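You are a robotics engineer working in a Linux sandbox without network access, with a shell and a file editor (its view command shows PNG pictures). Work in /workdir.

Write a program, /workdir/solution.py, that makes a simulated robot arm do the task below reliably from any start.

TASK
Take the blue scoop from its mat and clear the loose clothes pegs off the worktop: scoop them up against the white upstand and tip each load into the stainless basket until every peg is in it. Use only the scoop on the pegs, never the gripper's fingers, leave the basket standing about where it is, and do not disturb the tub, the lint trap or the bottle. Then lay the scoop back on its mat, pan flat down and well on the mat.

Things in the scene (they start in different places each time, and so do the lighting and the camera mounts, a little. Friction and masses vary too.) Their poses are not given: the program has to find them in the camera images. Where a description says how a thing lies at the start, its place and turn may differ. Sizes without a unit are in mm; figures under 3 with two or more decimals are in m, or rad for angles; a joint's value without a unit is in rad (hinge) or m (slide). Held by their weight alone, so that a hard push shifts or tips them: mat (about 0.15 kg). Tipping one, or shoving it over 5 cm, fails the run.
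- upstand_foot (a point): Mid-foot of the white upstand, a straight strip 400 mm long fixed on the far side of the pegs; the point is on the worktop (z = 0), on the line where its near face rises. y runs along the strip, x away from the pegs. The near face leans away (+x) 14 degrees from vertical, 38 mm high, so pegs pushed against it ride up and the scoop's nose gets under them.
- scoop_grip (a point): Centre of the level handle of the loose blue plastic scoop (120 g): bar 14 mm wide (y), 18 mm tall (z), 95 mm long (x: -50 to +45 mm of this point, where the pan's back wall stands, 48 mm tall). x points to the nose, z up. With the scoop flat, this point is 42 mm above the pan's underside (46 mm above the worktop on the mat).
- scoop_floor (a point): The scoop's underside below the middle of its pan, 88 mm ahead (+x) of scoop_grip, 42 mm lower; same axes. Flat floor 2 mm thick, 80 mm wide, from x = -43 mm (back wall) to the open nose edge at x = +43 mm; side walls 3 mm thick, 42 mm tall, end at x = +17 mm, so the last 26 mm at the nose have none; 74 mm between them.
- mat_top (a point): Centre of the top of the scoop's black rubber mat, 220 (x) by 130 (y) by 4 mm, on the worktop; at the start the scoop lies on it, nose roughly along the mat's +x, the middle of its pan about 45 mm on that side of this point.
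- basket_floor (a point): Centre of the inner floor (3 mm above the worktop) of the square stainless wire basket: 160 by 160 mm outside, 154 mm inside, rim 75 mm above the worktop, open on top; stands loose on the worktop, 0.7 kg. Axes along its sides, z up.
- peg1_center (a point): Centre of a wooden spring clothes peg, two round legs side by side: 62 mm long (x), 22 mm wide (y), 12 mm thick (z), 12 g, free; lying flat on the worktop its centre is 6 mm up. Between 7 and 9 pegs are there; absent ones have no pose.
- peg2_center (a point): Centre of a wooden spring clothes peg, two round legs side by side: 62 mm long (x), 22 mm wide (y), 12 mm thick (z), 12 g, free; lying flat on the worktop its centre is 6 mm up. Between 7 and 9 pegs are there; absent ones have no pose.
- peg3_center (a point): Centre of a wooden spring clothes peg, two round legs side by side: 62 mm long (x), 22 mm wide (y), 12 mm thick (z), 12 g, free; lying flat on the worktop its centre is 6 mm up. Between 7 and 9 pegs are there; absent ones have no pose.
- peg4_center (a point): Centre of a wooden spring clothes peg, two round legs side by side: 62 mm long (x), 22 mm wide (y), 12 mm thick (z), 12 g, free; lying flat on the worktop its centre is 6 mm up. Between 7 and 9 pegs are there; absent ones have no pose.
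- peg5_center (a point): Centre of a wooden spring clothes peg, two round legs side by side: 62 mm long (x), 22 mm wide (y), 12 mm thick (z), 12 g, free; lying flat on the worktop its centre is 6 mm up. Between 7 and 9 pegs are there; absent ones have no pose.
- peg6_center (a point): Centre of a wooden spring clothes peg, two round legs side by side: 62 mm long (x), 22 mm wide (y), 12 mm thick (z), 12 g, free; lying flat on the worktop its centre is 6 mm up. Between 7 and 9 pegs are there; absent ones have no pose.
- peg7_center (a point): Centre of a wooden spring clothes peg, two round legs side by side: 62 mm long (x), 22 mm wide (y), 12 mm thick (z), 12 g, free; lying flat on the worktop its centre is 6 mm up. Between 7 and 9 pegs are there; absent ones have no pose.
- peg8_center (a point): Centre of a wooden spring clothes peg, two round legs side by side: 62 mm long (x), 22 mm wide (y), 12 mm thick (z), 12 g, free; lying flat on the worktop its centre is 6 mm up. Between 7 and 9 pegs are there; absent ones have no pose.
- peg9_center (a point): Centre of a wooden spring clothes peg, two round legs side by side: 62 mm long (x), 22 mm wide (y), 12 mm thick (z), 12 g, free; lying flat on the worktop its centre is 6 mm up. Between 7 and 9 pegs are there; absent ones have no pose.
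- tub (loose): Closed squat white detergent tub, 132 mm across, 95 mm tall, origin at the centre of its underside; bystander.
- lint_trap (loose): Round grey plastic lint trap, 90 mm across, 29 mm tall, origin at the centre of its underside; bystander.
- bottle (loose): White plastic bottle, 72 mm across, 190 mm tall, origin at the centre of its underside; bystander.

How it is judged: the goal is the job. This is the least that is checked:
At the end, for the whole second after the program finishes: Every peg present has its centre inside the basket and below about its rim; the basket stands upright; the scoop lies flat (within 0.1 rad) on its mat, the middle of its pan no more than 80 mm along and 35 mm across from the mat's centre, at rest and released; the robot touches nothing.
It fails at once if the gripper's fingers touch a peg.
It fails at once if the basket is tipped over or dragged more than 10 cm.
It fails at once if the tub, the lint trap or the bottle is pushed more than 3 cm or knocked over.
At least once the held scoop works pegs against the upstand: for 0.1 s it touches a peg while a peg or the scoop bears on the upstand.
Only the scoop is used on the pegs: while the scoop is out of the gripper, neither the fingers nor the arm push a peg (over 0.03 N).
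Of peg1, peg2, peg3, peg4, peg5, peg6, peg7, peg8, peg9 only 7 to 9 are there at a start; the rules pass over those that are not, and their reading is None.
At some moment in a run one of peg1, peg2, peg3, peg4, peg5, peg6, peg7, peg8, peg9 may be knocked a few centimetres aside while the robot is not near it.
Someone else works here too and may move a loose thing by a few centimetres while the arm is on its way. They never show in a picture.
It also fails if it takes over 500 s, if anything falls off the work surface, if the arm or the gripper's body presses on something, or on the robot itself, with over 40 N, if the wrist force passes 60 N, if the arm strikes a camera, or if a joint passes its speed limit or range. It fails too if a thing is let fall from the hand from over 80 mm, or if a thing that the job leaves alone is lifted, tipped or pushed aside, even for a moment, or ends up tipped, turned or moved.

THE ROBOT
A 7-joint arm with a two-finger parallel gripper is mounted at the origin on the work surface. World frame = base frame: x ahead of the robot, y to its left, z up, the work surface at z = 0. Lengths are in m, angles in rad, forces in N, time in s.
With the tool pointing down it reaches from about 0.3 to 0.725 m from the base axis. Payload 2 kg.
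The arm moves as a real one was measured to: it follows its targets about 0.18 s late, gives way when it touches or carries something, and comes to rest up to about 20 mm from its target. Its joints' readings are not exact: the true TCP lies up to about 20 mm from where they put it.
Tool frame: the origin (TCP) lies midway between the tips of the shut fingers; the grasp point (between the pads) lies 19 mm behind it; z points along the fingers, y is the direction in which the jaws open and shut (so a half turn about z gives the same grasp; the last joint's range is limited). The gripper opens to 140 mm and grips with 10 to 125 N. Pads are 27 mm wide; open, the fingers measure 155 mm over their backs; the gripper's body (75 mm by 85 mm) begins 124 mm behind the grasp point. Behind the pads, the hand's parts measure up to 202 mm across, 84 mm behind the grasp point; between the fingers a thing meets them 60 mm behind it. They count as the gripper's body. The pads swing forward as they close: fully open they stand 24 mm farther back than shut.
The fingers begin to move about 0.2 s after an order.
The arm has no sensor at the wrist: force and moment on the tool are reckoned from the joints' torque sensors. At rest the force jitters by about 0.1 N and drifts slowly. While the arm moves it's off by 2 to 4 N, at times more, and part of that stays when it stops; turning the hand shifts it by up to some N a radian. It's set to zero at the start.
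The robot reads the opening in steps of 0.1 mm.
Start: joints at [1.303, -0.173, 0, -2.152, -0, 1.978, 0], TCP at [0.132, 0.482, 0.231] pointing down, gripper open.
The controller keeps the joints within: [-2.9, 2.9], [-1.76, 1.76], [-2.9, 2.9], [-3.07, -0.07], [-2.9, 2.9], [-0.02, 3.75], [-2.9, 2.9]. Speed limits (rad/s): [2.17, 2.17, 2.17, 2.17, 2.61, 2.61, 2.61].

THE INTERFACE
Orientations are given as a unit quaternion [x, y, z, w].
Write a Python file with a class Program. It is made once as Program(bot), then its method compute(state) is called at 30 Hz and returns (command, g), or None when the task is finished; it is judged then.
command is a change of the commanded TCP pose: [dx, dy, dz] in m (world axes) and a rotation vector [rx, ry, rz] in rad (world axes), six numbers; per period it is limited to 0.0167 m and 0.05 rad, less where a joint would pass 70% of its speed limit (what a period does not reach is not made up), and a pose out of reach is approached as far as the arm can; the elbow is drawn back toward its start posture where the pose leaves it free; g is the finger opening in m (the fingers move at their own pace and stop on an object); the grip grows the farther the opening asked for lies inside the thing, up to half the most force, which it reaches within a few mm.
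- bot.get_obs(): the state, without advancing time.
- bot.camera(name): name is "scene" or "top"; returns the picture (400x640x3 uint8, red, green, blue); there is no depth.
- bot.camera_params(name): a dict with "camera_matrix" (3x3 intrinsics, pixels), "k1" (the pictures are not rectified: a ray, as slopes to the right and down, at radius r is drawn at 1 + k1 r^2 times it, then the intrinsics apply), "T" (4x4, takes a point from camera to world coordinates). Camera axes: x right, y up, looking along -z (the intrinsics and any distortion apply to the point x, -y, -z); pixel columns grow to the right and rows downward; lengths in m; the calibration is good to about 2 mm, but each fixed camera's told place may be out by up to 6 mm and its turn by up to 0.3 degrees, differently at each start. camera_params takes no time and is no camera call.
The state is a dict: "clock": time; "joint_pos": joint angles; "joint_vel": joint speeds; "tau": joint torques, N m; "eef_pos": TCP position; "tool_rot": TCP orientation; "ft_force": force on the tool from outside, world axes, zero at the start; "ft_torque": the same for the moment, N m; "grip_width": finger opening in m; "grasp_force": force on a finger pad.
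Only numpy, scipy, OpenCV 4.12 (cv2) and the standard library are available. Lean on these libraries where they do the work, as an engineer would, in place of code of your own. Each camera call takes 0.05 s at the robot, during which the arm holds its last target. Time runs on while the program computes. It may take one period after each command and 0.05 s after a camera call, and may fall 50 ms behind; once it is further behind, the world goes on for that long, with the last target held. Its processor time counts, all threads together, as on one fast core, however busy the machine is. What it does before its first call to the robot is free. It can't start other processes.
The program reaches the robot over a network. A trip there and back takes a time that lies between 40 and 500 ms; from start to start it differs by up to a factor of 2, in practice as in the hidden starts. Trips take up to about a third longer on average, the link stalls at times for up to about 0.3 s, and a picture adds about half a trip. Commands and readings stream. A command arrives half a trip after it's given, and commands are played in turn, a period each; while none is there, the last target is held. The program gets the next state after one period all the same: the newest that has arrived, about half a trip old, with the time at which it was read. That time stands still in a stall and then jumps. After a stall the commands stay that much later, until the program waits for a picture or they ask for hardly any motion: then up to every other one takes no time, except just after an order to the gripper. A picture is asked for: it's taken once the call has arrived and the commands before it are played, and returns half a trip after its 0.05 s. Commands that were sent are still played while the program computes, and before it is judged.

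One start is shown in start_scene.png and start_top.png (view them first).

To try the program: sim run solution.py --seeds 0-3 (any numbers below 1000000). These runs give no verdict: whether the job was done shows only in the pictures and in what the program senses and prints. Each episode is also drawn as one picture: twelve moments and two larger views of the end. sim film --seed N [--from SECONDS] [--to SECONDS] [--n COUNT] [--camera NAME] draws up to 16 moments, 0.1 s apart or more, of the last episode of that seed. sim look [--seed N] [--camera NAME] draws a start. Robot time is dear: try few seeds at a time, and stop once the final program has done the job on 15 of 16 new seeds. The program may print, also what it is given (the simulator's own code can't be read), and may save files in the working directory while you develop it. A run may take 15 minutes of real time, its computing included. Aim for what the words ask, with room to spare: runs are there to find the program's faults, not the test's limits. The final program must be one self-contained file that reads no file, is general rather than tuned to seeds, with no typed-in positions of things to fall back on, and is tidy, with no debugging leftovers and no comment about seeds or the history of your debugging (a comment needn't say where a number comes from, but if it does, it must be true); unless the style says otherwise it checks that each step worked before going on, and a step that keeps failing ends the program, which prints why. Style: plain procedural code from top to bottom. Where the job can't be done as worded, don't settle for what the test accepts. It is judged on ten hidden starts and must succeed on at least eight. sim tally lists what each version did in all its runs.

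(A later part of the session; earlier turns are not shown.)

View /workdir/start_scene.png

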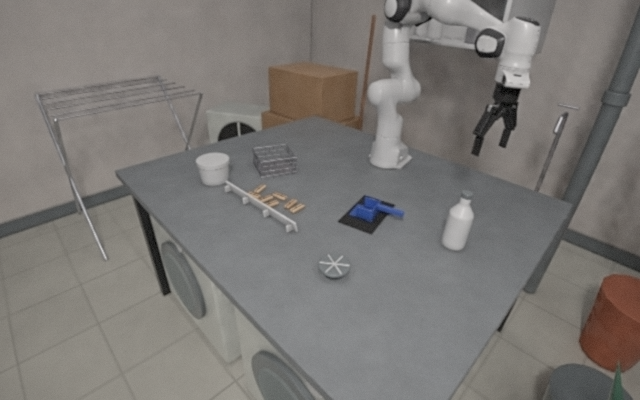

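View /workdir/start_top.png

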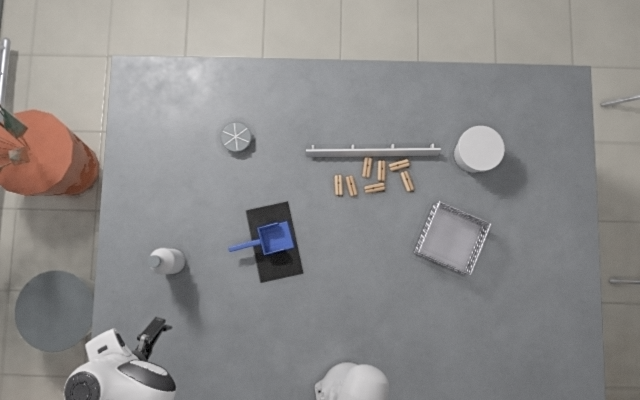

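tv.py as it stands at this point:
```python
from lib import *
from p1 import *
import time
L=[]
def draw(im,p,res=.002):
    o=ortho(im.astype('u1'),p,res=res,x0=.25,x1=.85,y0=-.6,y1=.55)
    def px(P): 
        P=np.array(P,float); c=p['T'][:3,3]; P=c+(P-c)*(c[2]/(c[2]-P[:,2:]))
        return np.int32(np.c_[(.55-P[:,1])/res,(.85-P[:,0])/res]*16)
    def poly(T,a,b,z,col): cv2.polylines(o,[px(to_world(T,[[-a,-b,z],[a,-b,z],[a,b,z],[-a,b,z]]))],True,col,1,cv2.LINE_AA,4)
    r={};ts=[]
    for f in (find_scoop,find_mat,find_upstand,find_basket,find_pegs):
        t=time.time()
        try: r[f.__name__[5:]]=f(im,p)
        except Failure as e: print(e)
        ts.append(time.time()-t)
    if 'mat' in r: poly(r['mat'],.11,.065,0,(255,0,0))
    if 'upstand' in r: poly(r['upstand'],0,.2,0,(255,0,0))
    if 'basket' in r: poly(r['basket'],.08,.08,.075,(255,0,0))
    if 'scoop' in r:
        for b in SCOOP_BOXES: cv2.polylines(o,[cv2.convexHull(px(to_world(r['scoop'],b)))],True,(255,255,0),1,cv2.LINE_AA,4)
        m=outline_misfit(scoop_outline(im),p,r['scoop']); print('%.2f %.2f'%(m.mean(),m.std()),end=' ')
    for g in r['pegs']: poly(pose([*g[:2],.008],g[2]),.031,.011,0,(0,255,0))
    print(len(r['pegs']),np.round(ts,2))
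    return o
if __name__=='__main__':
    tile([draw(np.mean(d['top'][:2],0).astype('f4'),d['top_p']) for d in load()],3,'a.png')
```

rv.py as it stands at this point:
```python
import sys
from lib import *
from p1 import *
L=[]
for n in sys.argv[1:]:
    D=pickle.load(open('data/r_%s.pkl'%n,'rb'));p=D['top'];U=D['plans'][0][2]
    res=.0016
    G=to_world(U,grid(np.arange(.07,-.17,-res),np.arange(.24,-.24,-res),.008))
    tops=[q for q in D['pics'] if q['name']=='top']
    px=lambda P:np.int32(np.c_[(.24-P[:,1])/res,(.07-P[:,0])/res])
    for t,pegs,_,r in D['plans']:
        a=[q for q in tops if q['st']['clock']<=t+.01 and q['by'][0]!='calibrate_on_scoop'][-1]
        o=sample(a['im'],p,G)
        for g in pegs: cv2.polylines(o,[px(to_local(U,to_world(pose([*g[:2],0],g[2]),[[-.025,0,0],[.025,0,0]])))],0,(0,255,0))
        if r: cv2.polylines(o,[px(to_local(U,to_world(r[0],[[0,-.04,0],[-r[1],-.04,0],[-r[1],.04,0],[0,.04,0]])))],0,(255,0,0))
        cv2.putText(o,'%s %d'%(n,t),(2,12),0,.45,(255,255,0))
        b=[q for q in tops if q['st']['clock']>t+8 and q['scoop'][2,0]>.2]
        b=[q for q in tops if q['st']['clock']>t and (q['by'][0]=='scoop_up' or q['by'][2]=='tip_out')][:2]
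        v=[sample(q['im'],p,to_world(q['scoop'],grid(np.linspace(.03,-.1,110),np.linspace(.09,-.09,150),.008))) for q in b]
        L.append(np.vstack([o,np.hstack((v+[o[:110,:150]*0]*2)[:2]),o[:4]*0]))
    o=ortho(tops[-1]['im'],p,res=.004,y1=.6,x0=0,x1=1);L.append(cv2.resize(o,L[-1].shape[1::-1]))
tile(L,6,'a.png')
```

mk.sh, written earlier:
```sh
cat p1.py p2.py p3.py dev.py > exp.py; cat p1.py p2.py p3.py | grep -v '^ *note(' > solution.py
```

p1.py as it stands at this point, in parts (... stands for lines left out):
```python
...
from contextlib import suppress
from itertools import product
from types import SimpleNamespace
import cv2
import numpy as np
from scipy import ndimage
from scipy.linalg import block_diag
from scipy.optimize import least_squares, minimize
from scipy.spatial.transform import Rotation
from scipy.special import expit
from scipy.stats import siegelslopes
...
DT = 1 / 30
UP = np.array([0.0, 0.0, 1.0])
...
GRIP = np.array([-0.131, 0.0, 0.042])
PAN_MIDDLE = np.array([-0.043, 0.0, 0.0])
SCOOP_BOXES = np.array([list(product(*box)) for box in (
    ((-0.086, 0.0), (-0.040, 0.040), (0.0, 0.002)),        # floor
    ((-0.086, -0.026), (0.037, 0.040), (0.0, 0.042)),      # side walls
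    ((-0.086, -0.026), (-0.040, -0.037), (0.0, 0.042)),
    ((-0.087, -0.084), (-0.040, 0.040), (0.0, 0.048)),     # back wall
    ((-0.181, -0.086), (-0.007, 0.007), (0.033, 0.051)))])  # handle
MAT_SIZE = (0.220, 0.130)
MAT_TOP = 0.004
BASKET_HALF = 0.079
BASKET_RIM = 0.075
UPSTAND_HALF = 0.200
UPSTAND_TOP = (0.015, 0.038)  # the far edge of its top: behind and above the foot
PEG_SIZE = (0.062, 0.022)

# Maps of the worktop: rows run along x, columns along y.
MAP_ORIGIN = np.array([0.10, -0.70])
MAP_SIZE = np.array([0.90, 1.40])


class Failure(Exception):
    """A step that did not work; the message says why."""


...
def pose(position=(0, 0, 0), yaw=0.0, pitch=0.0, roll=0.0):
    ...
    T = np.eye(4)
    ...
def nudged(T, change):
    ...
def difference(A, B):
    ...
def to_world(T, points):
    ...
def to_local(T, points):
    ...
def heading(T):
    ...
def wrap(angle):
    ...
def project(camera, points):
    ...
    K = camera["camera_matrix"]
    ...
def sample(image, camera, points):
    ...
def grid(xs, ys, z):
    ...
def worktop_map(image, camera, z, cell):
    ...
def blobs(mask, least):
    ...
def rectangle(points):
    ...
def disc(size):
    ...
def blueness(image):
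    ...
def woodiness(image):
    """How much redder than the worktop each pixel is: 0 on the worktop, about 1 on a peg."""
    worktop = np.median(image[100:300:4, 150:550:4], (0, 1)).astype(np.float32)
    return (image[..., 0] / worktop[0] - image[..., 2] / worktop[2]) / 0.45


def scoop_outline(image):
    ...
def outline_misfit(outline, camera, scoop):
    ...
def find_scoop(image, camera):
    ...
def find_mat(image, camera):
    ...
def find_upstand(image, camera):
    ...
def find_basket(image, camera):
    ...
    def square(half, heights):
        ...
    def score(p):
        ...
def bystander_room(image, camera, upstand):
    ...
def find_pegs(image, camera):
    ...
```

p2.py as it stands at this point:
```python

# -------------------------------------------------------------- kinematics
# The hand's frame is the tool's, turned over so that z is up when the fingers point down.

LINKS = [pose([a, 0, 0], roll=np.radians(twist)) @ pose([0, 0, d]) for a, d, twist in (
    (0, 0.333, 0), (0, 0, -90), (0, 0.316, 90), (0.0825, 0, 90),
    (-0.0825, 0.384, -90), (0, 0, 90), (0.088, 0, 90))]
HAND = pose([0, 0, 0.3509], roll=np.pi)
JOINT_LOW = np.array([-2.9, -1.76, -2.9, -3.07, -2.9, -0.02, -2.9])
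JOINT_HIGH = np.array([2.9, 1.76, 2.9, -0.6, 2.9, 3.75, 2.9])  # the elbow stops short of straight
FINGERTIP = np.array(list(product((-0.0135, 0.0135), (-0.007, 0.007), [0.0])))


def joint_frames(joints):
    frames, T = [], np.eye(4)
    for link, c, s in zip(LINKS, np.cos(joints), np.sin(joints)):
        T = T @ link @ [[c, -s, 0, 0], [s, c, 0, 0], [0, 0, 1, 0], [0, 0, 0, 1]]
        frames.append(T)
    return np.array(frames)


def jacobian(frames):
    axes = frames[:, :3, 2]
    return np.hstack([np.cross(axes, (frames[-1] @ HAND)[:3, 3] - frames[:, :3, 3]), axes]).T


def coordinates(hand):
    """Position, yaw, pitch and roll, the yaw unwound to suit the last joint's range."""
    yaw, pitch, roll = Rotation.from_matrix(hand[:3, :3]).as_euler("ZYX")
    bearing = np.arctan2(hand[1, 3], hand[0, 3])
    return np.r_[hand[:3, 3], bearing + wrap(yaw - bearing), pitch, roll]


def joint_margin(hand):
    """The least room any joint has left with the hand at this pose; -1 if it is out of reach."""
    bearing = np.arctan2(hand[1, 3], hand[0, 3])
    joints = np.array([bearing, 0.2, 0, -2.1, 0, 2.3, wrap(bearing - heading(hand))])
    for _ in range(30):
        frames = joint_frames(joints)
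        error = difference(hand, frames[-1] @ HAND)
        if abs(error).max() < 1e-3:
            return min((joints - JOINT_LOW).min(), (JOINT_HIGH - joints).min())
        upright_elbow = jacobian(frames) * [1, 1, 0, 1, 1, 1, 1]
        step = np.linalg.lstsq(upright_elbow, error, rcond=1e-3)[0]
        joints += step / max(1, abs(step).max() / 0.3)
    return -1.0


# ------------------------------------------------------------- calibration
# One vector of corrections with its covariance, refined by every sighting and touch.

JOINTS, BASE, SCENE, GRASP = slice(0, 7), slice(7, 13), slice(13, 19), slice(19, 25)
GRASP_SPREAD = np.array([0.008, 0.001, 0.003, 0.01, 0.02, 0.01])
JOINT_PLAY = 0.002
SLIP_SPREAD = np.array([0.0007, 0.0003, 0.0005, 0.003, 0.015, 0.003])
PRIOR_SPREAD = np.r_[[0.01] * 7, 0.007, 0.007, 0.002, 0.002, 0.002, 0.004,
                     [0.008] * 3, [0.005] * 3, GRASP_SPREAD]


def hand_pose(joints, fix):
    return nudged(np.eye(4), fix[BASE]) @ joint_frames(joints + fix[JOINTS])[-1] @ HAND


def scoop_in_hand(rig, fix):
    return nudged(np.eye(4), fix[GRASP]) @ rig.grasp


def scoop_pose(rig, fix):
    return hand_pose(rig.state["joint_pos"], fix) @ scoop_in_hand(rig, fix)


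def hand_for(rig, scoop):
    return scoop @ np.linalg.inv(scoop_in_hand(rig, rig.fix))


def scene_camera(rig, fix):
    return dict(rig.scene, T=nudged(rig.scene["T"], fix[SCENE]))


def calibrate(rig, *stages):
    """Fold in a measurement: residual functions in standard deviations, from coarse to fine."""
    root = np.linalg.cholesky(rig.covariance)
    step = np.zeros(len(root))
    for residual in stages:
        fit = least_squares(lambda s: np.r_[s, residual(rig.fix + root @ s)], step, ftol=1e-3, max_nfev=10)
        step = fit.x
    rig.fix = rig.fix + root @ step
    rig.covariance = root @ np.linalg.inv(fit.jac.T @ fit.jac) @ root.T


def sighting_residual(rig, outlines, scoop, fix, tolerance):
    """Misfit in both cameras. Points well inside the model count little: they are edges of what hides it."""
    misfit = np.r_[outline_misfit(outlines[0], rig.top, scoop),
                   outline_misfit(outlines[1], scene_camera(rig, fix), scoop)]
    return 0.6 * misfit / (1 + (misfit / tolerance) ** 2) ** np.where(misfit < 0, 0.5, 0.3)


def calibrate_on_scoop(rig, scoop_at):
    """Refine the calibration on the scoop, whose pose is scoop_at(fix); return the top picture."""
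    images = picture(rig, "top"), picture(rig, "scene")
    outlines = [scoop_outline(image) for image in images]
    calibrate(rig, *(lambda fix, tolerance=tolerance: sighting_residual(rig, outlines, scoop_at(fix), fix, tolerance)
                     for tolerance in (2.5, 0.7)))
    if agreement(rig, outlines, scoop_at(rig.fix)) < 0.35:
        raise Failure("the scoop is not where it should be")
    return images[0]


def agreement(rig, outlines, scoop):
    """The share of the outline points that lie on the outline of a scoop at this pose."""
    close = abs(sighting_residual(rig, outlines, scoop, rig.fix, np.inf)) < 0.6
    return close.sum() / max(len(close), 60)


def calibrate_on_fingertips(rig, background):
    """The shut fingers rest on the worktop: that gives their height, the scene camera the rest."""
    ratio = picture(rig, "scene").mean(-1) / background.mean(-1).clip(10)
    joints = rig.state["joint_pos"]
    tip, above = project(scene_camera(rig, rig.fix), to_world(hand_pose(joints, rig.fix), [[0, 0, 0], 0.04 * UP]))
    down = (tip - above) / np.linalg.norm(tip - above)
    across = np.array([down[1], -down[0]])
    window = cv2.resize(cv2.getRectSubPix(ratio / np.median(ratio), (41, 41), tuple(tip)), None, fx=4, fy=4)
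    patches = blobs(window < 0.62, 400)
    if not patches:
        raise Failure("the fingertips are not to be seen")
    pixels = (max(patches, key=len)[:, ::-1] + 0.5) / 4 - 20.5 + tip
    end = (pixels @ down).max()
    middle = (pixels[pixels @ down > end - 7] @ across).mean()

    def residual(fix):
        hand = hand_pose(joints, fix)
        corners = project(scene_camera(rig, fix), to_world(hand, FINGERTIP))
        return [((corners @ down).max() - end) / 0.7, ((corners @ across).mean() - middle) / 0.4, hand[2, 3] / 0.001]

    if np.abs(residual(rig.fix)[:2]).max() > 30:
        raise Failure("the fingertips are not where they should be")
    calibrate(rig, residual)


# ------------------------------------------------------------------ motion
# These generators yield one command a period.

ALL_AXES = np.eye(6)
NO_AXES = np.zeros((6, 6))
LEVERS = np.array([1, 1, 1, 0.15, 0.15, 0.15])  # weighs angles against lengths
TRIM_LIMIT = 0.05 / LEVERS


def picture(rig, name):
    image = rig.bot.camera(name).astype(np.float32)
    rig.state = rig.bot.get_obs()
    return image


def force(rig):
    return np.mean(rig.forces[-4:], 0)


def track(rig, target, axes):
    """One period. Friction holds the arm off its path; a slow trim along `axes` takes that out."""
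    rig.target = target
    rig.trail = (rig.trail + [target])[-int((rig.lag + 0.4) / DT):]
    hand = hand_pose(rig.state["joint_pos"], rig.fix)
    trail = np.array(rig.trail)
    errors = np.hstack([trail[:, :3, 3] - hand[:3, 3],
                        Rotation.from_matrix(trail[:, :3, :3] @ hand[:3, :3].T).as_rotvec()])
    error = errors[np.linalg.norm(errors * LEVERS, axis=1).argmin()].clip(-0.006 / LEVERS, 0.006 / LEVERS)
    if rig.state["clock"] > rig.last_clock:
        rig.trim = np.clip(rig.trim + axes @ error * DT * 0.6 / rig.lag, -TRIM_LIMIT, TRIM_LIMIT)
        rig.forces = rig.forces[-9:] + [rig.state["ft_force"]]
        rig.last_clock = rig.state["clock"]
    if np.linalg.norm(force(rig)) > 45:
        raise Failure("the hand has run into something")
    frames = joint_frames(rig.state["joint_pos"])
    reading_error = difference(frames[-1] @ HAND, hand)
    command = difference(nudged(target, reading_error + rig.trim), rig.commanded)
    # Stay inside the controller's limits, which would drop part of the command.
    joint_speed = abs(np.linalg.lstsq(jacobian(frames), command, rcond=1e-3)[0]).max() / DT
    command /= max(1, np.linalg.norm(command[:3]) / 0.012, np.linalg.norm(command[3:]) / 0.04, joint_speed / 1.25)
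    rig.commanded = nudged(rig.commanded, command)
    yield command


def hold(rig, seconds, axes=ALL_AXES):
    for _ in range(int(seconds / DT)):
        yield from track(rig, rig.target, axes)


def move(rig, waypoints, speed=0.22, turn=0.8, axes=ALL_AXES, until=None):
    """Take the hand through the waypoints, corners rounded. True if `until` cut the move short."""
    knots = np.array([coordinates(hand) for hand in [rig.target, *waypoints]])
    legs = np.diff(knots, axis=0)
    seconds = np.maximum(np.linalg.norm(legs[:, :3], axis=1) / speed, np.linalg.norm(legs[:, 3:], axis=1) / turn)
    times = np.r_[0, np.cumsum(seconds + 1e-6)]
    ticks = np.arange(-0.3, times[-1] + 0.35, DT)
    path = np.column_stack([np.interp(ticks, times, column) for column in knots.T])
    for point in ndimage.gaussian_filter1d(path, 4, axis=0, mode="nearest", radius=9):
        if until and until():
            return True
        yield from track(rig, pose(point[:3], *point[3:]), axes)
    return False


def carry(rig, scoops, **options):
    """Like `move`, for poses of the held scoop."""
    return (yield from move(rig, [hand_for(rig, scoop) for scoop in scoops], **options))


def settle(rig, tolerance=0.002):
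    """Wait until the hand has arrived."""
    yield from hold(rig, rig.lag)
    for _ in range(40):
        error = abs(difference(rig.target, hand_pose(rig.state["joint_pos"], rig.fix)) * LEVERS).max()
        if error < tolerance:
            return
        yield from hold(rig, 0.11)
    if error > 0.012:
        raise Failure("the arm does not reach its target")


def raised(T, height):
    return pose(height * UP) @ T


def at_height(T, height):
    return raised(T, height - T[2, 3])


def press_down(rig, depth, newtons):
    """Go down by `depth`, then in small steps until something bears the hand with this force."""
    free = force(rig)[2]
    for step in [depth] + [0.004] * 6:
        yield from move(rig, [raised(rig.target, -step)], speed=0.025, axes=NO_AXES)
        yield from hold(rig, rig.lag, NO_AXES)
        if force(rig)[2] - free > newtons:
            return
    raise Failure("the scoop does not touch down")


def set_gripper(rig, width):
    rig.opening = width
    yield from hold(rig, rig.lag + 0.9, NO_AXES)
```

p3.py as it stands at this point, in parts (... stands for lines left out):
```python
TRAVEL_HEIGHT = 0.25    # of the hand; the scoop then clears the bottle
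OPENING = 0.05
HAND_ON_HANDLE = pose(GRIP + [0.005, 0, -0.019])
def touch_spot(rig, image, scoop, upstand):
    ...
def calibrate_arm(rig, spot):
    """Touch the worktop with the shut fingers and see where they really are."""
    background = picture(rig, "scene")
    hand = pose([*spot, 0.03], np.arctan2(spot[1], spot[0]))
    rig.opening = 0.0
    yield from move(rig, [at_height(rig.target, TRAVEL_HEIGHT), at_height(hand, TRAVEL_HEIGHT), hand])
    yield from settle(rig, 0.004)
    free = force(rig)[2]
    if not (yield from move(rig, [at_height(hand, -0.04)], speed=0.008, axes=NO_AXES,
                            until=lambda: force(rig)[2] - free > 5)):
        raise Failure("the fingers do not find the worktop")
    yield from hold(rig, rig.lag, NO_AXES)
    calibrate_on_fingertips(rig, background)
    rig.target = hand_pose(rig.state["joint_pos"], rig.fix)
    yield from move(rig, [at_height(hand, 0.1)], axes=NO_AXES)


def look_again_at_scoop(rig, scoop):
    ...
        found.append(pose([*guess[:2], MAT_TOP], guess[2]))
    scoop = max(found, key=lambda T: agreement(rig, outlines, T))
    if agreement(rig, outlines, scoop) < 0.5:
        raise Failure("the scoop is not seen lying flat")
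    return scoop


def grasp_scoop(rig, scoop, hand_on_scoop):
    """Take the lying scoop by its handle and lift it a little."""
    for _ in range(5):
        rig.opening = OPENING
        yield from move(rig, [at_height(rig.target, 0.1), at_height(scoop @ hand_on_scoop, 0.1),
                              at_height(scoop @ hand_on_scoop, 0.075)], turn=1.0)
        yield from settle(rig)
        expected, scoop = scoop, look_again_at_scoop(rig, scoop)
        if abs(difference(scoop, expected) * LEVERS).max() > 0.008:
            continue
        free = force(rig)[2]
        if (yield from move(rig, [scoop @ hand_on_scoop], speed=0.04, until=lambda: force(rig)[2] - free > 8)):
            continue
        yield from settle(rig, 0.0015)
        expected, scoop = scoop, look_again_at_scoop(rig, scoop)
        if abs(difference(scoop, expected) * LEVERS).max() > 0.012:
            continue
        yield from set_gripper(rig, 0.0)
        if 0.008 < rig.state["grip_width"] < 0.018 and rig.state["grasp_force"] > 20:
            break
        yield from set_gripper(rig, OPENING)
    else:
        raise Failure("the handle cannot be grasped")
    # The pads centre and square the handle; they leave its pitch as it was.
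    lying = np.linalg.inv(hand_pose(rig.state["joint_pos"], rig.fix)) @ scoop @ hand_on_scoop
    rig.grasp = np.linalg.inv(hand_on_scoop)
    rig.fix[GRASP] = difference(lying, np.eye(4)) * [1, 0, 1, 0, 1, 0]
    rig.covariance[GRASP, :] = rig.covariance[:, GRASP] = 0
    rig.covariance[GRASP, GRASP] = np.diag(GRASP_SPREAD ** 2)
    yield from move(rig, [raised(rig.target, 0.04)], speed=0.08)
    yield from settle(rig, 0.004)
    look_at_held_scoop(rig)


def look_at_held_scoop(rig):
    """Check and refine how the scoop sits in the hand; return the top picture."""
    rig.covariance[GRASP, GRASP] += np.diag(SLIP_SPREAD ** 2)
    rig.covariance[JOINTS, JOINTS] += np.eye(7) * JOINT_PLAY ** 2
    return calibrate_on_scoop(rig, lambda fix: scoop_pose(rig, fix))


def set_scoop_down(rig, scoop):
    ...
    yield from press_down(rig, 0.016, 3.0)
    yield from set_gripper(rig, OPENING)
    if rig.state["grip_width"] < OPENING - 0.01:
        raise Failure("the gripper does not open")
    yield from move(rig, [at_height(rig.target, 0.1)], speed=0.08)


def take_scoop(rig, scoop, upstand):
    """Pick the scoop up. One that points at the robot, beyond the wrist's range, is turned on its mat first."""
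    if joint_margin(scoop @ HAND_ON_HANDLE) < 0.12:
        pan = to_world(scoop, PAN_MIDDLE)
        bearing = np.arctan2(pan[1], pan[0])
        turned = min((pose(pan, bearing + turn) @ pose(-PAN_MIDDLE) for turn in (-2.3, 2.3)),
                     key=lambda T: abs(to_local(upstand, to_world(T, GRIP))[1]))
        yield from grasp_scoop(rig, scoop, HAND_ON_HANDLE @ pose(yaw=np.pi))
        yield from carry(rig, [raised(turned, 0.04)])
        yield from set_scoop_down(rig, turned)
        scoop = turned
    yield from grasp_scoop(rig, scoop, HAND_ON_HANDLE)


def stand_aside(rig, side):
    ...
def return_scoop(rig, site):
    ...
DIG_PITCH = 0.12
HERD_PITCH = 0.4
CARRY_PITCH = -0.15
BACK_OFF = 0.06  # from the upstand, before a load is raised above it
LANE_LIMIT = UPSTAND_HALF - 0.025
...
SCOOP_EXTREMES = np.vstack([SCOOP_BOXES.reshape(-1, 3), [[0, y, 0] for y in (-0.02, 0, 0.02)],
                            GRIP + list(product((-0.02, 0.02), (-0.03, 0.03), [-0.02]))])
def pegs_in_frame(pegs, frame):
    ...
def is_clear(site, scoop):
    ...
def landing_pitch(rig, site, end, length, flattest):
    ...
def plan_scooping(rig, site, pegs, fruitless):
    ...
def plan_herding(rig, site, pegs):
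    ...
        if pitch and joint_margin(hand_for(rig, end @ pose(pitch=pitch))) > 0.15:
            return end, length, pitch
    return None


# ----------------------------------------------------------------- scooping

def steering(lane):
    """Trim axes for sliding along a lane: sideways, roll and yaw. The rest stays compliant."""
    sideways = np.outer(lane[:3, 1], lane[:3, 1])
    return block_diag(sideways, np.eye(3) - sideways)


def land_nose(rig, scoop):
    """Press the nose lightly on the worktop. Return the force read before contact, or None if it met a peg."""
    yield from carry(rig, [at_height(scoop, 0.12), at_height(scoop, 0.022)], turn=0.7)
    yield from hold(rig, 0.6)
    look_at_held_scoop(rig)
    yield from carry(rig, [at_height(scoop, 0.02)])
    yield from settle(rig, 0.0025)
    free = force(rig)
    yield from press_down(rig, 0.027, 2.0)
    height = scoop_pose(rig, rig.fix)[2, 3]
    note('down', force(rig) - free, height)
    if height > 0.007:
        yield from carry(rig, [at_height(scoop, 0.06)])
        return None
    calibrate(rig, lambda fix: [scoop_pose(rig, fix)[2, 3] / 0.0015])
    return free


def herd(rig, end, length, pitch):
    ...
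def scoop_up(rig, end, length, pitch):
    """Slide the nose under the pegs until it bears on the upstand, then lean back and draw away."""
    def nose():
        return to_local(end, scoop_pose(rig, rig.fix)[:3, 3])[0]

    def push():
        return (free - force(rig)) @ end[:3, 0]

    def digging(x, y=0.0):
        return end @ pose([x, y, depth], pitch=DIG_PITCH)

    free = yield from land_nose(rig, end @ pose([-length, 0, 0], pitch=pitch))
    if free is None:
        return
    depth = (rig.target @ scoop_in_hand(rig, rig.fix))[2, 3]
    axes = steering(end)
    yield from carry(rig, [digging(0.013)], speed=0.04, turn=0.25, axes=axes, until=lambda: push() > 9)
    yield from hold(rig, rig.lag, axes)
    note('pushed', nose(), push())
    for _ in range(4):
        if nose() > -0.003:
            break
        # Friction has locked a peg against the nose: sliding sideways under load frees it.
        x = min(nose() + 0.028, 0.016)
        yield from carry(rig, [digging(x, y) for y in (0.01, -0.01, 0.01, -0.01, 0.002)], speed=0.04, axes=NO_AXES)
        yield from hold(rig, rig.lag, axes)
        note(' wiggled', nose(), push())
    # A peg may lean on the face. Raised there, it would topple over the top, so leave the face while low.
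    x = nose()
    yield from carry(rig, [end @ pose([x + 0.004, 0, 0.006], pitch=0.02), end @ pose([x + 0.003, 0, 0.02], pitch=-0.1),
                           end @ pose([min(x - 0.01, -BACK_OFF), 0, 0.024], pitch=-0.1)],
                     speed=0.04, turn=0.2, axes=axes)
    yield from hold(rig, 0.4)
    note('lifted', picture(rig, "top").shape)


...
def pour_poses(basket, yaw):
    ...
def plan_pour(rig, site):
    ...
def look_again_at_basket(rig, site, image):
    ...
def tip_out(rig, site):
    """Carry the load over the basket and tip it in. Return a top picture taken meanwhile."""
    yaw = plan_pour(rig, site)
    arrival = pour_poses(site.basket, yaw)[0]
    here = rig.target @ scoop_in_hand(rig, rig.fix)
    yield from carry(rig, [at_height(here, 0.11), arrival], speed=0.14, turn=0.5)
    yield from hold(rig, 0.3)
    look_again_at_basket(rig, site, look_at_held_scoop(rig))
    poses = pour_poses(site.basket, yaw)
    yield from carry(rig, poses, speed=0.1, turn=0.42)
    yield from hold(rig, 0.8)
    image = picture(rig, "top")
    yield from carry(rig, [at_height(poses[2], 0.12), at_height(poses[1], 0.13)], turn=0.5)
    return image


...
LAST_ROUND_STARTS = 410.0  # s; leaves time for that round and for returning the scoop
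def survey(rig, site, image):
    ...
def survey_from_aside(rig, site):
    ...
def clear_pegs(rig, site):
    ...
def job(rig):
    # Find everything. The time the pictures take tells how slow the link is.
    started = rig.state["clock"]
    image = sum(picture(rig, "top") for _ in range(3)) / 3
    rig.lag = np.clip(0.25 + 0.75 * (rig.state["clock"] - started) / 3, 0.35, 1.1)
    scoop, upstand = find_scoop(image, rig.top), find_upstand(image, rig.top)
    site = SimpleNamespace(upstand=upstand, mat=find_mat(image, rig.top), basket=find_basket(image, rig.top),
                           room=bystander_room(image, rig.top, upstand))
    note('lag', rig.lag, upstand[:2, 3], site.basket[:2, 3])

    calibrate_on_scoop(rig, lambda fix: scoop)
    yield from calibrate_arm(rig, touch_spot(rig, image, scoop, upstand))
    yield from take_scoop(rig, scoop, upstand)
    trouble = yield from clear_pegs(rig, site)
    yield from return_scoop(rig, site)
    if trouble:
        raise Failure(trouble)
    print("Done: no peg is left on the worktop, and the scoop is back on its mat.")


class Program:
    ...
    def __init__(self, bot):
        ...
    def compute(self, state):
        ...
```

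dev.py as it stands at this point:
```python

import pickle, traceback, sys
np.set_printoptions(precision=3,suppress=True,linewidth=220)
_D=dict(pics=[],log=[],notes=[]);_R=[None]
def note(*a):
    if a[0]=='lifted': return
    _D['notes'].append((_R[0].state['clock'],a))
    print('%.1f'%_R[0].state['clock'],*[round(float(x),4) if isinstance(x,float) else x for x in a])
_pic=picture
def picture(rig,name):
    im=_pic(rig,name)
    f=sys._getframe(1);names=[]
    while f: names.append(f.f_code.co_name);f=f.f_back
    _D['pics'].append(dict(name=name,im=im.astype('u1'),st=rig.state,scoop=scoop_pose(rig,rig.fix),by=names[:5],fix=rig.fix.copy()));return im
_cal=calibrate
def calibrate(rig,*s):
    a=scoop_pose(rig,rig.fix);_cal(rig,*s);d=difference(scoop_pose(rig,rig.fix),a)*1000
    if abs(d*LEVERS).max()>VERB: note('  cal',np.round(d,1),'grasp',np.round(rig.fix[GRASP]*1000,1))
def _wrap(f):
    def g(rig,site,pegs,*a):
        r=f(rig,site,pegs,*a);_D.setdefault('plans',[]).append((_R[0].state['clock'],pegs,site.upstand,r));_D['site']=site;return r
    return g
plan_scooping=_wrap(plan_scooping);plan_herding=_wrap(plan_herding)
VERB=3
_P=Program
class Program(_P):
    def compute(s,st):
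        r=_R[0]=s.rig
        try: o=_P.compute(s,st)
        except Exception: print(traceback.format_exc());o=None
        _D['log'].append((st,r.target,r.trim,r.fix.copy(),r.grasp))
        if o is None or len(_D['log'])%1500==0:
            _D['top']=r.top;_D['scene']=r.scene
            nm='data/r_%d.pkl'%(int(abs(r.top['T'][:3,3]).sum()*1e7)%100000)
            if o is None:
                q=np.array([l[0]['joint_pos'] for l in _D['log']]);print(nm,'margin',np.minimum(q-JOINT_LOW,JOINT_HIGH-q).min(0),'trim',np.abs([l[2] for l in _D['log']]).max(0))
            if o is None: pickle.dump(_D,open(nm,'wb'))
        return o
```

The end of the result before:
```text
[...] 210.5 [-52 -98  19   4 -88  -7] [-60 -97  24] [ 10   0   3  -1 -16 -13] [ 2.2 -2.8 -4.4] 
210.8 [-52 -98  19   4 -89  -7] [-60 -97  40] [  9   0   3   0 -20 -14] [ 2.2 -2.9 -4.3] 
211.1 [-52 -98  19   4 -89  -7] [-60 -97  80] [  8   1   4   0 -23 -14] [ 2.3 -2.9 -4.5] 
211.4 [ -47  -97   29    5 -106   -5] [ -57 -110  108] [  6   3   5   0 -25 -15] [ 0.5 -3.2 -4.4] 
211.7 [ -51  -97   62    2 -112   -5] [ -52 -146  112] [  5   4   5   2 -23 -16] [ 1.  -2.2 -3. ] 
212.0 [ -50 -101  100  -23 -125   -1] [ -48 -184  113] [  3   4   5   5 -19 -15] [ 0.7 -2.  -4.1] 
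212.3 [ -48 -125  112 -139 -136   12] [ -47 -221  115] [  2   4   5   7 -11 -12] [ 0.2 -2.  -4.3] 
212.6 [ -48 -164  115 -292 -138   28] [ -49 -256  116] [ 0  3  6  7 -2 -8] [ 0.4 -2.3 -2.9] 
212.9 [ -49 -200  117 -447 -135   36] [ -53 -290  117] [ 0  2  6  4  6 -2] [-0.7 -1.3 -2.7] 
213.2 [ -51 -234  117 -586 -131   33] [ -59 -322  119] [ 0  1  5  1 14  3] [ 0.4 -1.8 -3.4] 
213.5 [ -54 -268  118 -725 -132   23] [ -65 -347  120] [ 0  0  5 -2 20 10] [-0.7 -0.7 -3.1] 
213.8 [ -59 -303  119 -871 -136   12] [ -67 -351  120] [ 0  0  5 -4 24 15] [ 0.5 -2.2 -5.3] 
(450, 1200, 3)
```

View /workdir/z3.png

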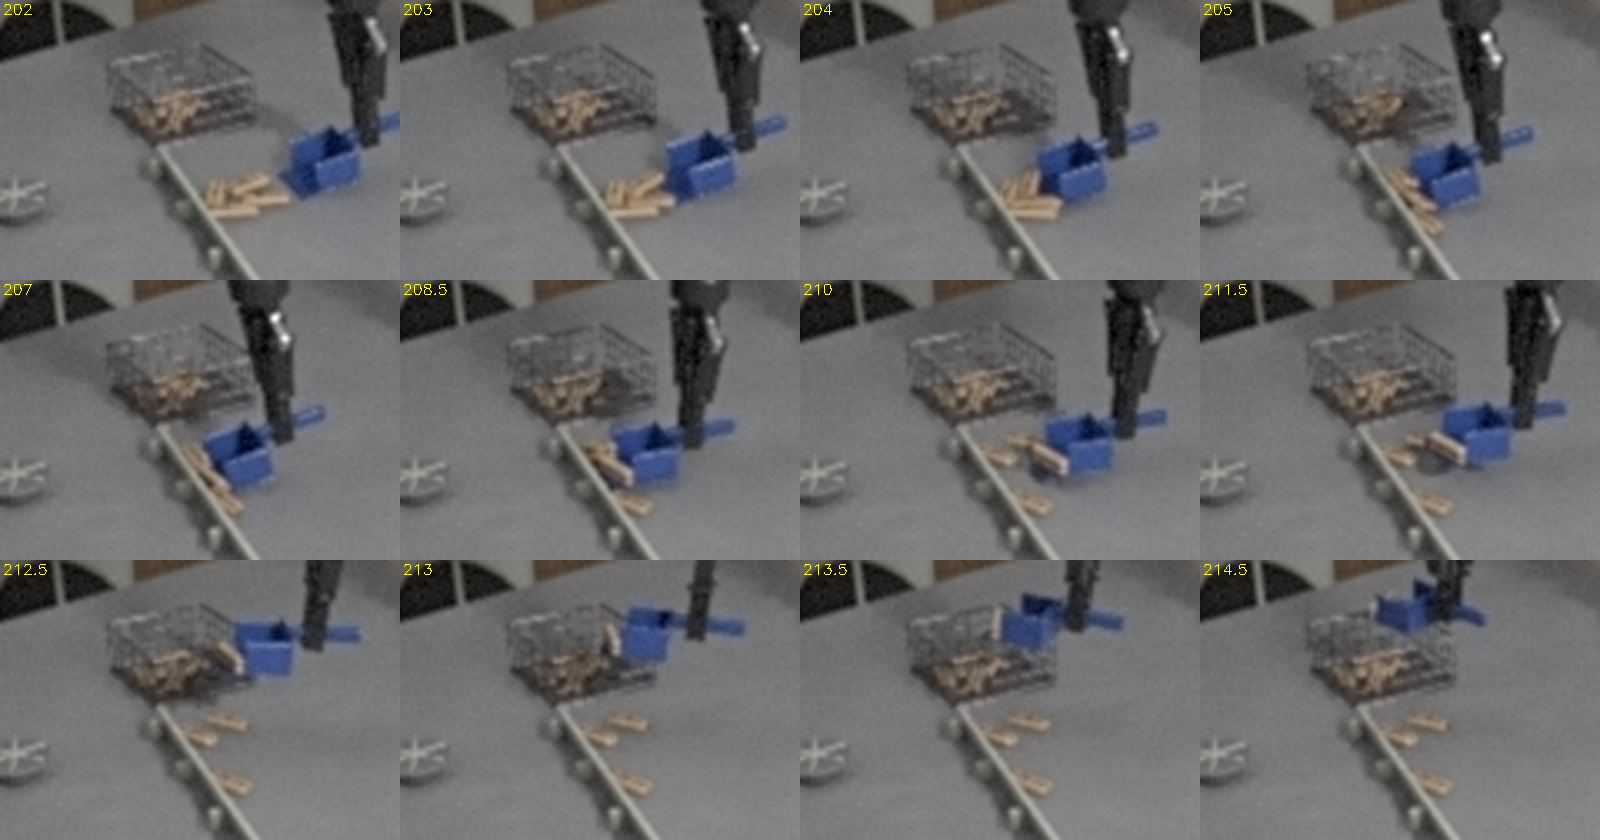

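```bash
cd /workdir; python3 - <<'E'
s=open('p1.py').read()
s=s.replace('''0 on the worktop, about 1 on a peg''','''below 0 on grey and white, about 1 on a peg''')
s=s.replace("- image[..., 2] / worktop[2]) / 0.45","- 1.08 * image[..., 2] / worktop[2]) / 0.36")
s=s.replace("MAP_ORIGIN = np.array([0.10, -0.70])\nMAP_SIZE = np.array([0.90, 1.40])","MAP_ORIGIN = np.array([0.10, -0.68])\nMAP_SIZE = np.array([0.82, 1.36])")
open('p1.py','w').write(s)
s=open('p2.py').read()
a=s.index('def calibrate_on_scoop');b=s.index('def calibrate_on_fingertips')
s=s[:a]+'''def agreement(rig, outlines, scoop):
    """The share of the outline points that lie on the outline of a scoop at this pose."""
    close = abs(sighting_residual(rig, outlines, scoop, rig.fix, np.inf)) < 0.6
    return close.sum() / max(len(close), 60)


def calibrate_on_scoop(rig, scoop_at):
    """Refine the calibration on the scoop, whose pose is scoop_at(fix). False if it is not seen there."""
    outlines = [scoop_outline(picture(rig, name)) for name in ("top", "scene")]
    before = rig.fix, rig.covariance
    calibrate(rig, *(lambda fix, tolerance=tolerance: sighting_residual(rig, outlines, scoop_at(fix), fix, tolerance)
                     for tolerance in (2.5, 0.7)))
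    seen = agreement(rig, outlines, scoop_at(rig.fix)) > 0.35
    if not seen:
        rig.fix, rig.covariance = before
    return seen


'''+s[b:]
open('p2.py','w').write(s)
s=open('p3.py').read()
s=s.replace('''    yield from settle(rig, 0.004)
    look_at_held_scoop(rig)
''','''    yield from settle(rig, 0.004)
    if not look_at_held_scoop(rig):
        raise Failure("the scoop has not come up with the hand")
''')
s=s.replace('''    """Check and refine how the scoop sits in the hand; return the top picture."""
''','''    """Check the grip and refine how the scoop sits in the hand. False if too little of it is seen."""
    if not holds_handle(rig):
        raise Failure("the scoop has slipped out of the gripper")
''')
s=s.replace('''if 0.008 < rig.state["grip_width"] < 0.018 and rig.state["grasp_force"] > 20:''','if holds_handle(rig):')
s=s.replace('''def grasp_scoop(''','''def holds_handle(rig):
    return 0.008 < rig.state["grip_width"] < 0.018 and rig.state["grasp_force"] > 20


def grasp_scoop(''')
a=s.index('    for _ in range(4):\n        if nose()');b=s.index("        yield from hold(rig, rig.lag, axes)\n        note(' wig")
s=s[:a]+'''    for side in (0.02, -0.02, 0.02, -0.02):
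        if nose() > -0.003:
            break
        # Friction has locked a peg against the nose: ease off, slide sideways and push again.
        eased = nose() + 0.004
        yield from carry(rig, [digging(eased, side / 2), digging(eased, side)], speed=0.05, axes=NO_AXES)
        yield from carry(rig, [digging(min(eased + 0.016, 0.013), side / 4)], speed=0.04, axes=NO_AXES)
        yield from carry(rig, [digging(0.015)], speed=0.03, axes=NO_AXES, until=lambda: push() > 11)
'''+s[b:]
s=s.replace("look_again_at_basket(rig, site, look_at_held_scoop(rig))",'look_again_at_basket(rig, site, picture(rig, "top"))')
s=s.replace("[scoop_pose(rig, fix)[2, 3] / 0.0015])","[(scoop_pose(rig, fix)[2, 3] + GRIP_GIVE) / 0.0015])")
s=s.replace("def steering(","GRIP_GIVE = 0.0015  # at the nose, when it is pressed lightly on the worktop\n\n\ndef steering(")
s=s.replace('''    calibrate_on_scoop(rig, lambda fix: scoop)
''','''    if not calibrate_on_scoop(rig, lambda fix: scoop):
        raise Failure("the two cameras disagree about the scoop")
''')
open('p3.py','w').write(s)
s=open('dev.py').read()
s=s.replace("VERB=3","""_ag=agreement
def agreement(*a):
    r=_ag(*a)
    n=sys._getframe(1).f_code.co_name
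    if n!='<lambda>': _D.setdefault('ag',[]).append(n[0]+'%d'%(r*100))
    return r
VERB=6""").replace("print(nm,'margin'","print(*_D.get('ag',[]));print(nm,'margin'")
open('dev.py','w').write(s)
E
sh mk.sh; python3 tv.py | cut -c1-14 | tr '\n' ';'
cat exp.py - > exp2.py <<'E'

_tip=tip_out;_n=[0]
def tip_out(rig,site):
    _n[0]+=1
    if _n[0]==1:
        side=np.sign(site.basket[1,3])
        T=site.upstand@pose([-.09,side*.2,.03],side*1.2)
        yield from carry(rig,[at_height(rig.target@scoop_in_hand(rig,rig.fix),.08),at_height(T,.08),T@pose(pitch=.5),T@pose(pitch=.8)],speed=.1,turn=.4)
        yield from hold(rig,1)
        yield from carry(rig,[at_height(T,.1)@pose(pitch=.8),at_height(T,.11)],speed=.1,turn=.4)
    return (yield from _tip(rig,site))
_jm=joint_margin
def joint_margin(h): return min(_jm(h),0.1) if sys._getframe(1).f_code.co_name=='take_scoop' else _jm(h)
E
(sim run exp2.py --seeds 9 > o2.txt; sim run exp.py --seeds 4,6,7,8 > o1.txt); cat o2.txt o1.txt
```

```bash
cd /workdir; python3 rv.py $(cat o2.txt o1.txt | grep -o 'r_[0-9]*.pkl' | tr -dc '0-9\n')
```

View /workdir/a.png

```text
0.10 0.36 7 [0;0.02 0.34 9 [0;0.07 0.35 8 [0;-0.02 0.42 9 [;-0.25 0.32 7 [;0.21 0.43 7 [0;0.15 0.42 9 [0;0.18 0.38 9 [0;0.05 0.41 7 [0;-0.13 0.37 7 [;0.01 0.36 8 [0;-0.16 0.33 8 [;seed 9: ran (371.67 s, 6.88 s of it while the program computed)
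  peaks (forces smoothed over 0.04 s; joint_speed as a share of its limit): {'wrist_N': 18.12, 'joint_speed': 0.54}; upsets: ['peg7 knocked at 43.3 s', 'basket was moved 22 mm at 125.8 s']
  printed:
    1.3 lag 0.5771 [0.725 0.004] [0.474 0.398]
    79.4 PEGS 7 0.127 0.1163 0.12
    88.8 down [ 1.489 -0.894  2.233] -0.0008
    93.2 pushed -0.0062 6.2084
    97.1  wiggled -0.0066 7.2886
    101.0  wiggled -0.0062 6.5859
    104.8  wiggled -0.0065 6.0526
    108.7  wiggled -0.0062 6.3889
    133.6 PEGS 7 -0.089 0.1307 0.12
    144.8 down [-2.833 -2.4    3.607] -0.0013
    149.7 pushed -0.0031 10.5207
    152.7  wiggled -0.0032 10.9906
    156.2  wiggled -0.003 11.1495
    173.2 PEGS 5 -0.003 0.1307 0.12
    187.2 down [-0.879  0.032  3.966] -0.002
    192.1 pushed -0.003 9.9069
    195.8  wiggled -0.0031 10.8515
    199.5  wiggled -0.0032 11.3256
    203.3  wiggled -0.0032 12.0878
    206.4  wiggled -0.0036 11.3031
    223.3 PEGS 2 -0.085 0.0399 0.12
    236.8 down [-1.34  -0.591  3.309] -0.0018
    239.4 pushed -0.0035 8.8799
    243.2  wiggled -0.0034 7.5009
    246.9  wiggled -0.0034 8.3575
    250.7  wiggled -0.0035 7.897
    254.5  wiggled -0.0034 8.0857
    271.5 HERD 1 [-0.047  0.072 -0.   ] 0.2032 0.4
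    284.8 down [-0.201  1.503  2.827] 0.0002
    298.0 PEGS 1 0.061 0.1006 0.12
    307.7 down [0.743 1.136 3.759] -0.0012
    311.8 pushed -0.0032 7.974
    315.5  wiggled -0.0037 8.761
    319.3  wiggled -0.0033 8.7899
    323.0  wiggled -0.0035 9.1583
    326.9  wiggled -0.0032 8.9203
    369.4 LAID 0.0317 0.0007
    Done: no peg is left on the worktop, and the scoop is back on its mat.
    c94 l76 l75 c73 l63 l66 l61 c67 c78 c66 c70 c77 c40 c78 c76
    data/r_72954.pkl margin [ 1.597  0.62   2.438 -0.129  2.192  1.065  0.469] trim [0.022 0.024 0.013 0.066 0.068 0.043]
seed 9 drawn, picture: /workdir/pics/film_23_9.png
1 run
seed 4: ran (192.56 s, 4.62 s of it while the program computed)
  peaks (forces smoothed over 0.04 s; joint_speed as a share of its limit): {'wrist_N': 11.0, 'joint_speed': 0.38}
  printed:
    1.6 lag 0.6396 [ 0.636 -0.014] [ 0.403 -0.307]
    14.9   cal [-9.8 -6.3 -5.8 -5.8 14.  -2. ] grasp [0. 0. 0. 0. 0. 0.]
    35.6   cal [ 1.3  8.5 -2.7  5.1  0.   8.7] grasp [-3.7  0.5 -2.2 -0.4  8.5  1.7]
    42.6 PEGS 7 0.119 0.1404 0.12
    50.1 down [2.264 1.272 2.323] -0.0014
    55.2 pushed 0.0032 4.3738
    71.7 PEGS 6 -0.083 0.1332 0.12
    80.9 down [-2.961 -1.214  4.272] -0.0011
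    85.8 pushed 0.0035 8.7859
    101.7 PEGS 4 0.001 0.1418 0.12
    110.4 down [-0.692 -0.376  3.255] -0.0005
    115.6 pushed 0.0039 8.1839
    131.6 PEGS 1 0.063 0.1361 0.12
    141.2 down [0.994 0.008 4.616] -0.0007
    146.3 pushed 0.0044 5.4815
    190.6 LAID 0.0288 -0.0015
    Done: no peg is left on the worktop, and the scoop is back on its mat.
    c95 l77 l77 c70 c71 c89 c80 c79 c75
    data/r_42752.pkl margin [1.597 1.274 2.456 0.39  2.319 1.099 1.461] trim [0.011 0.009 0.012 0.03  0.033 0.034]
seed 6: ran (281.12 s, 6.08 s of it while the program computed)
  peaks (forces smoothed over 0.04 s; joint_speed as a share of its limit): {'wrist_N': 22.56, 'joint_speed': 0.33}; upsets: ['peg1 knocked at 21.8 s']
  printed:
    2.1 lag 0.775 [ 0.707 -0.046] [0.399 0.375]
    43.6 PEGS 8 -0.125 0.1414 0.12
    55.1 down [-0.07   1.34   3.737] -0.0056
    60.4 pushed -0.0012 3.6729
    77.8 PEGS 7 -0.077 0.132 0.12
    88.3 down [-1.705 -0.148  2.737] -0.0022
    93.2 pushed -0.0017 8.3826
    110.8 PEGS 6 0.109 0.1348 0.12
    121.8 down [-0.735 -0.269  2.315] -0.001
    126.9 pushed -0.0007 9.9466
    144.3 PEGS 5 -0.005 0.1294 0.12
    155.0 down [-0.341  0.033  6.157] -0.0015
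    159.7 pushed -0.0346 17.526
    165.1  wiggled -0.0011 8.2942
    182.4 PEGS 3 0.077 0.1276 0.12
    196.6 down [0.151 1.438 3.826] -0.0012
    201.5 pushed -0.0007 5.712
    218.8 PEGS 1 -0.073 0.0804 0.12
    230.4 down [-2.765 -1.546  2.231] -0.0012
    234.2 pushed -0.001 7.4614
    279.1 LAID 0.0339 0.0021
    Done: no peg is left on the worktop, and the scoop is back on its mat.
    c96 l73 l67 c74 c55 c62 c67 c68 c70 c72 c70
    data/r_93689.pkl margin [1.597 0.883 2.428 0.441 2.326 1.137 1.534] trim [0.01  0.01  0.01  0.028 0.029 0.04 ]
seed 7: ran (200.48 s, 4.17 s of it while the program computed)
  peaks (forces smoothed over 0.04 s; joint_speed as a share of its limit): {'wrist_N': 12.13, 'joint_speed': 0.46}; upsets: ['peg3 knocked at 33.3 s']
  printed:
    1.1 lag 0.5312 [0.675 0.08 ] [0.444 0.396]
    14.2   cal [-10.4  -0.7  -5.2   2.3  14.   -2.6] grasp [0. 0. 0. 0. 0. 0.]
    32.8   cal [10.1  2.5  0.   2.5 -4.6  7.5] grasp [-0.5 -0.3 -0.7  0.1 -1.7 -1.2]
    41.5 PEGS 7 -0.083 0.1778 0.12
    49.4 down [0.048 0.985 5.818] 0.0007
    55.4 pushed 0.0052 8.1785
    72.8 PEGS 4 0.125 0.1441 0.12
    82.6 down [-1.684 -0.757  2.507] -0.0005
    87.7 pushed 0.0061 8.2766
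    104.6 PEGS 3 0.079 0.1441 0.12
    116.4 down [-1.511  1.406  2.683] -0.0019
    121.6 pushed 0.0053 8.4606
    138.5 PEGS 2 0.025 0.135 0.12
    149.3 down [-0.17   0.241  4.171] -0.0012
    154.2 pushed 0.0051 4.8181
    198.6 LAID 0.031 0.0001
    Done: no peg is left on the worktop, and the scoop is back on its mat.
    c87 l67 l71 c73 c74 c75 c79 c78 c73
    data/r_43186.pkl margin [1.597 1.019 2.433 0.408 2.245 1.092 0.381] trim [0.012 0.009 0.012 0.037 0.037 0.03 ]
seed 8: ran (202.7 s, 4.68 s of it while the program computed)
  peaks (forces smoothed over 0.04 s; joint_speed as a share of its limit): {'wrist_N': 14.44, 'joint_speed': 0.36}; upsets: ['peg8 knocked at 17.2 s', 'basket was moved 16 mm at 48.9 s']
  printed:
    1.8 lag 0.7042 [ 0.611 -0.08 ] [0.439 0.25 ]
    40.4   cal [ 1.9  7.1 -1.3  3.6  0.7  8. ] grasp [-3.1  0.1 -1.   0.5  5.9  0.8]
    46.8 PEGS 9 0.097 0.1443 0.12
    56.7 down [-1.83  -1.873  3.883] -0.0018
    62.0 pushed 0.0039 7.6153
    79.3 PEGS 5 -0.081 0.1373 0.12
    89.3 down [ 0.413 -0.354  3.504] -0.0003
    94.4 pushed 0.0024 7.9913
    111.4 PEGS 3 0.029 0.1334 0.12
    121.7 down [-0.784  0.27   2.107] -0.0003
    126.7 pushed 0.0024 6.4488
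    143.8 PEGS 2 -0.037 0.0839 0.12
    153.7 down [-1.025  0.65   2.609] -0.0017
    157.5 pushed 0.0008 7.921
    200.7 LAID 0.0294 0.0046
    Done: no peg is left on the worktop, and the scoop is back on its mat.
    c97 l78 l74 c73 c73 c57 c78 c65 c68
    data/r_92254.pkl margin [1.597 0.825 2.457 0.328 2.437 1.067 1.775] trim [0.01  0.008 0.012 0.028 0.034 0.035]
seed 4 drawn, picture: /workdir/pics/film_27_4.png
seed 6 drawn, picture: /workdir/pics/film_27_6.png
seed 7 drawn, picture: /workdir/pics/film_27_7.png
seed 8 drawn, picture: /workdir/pics/film_27_8.png
4 run
```

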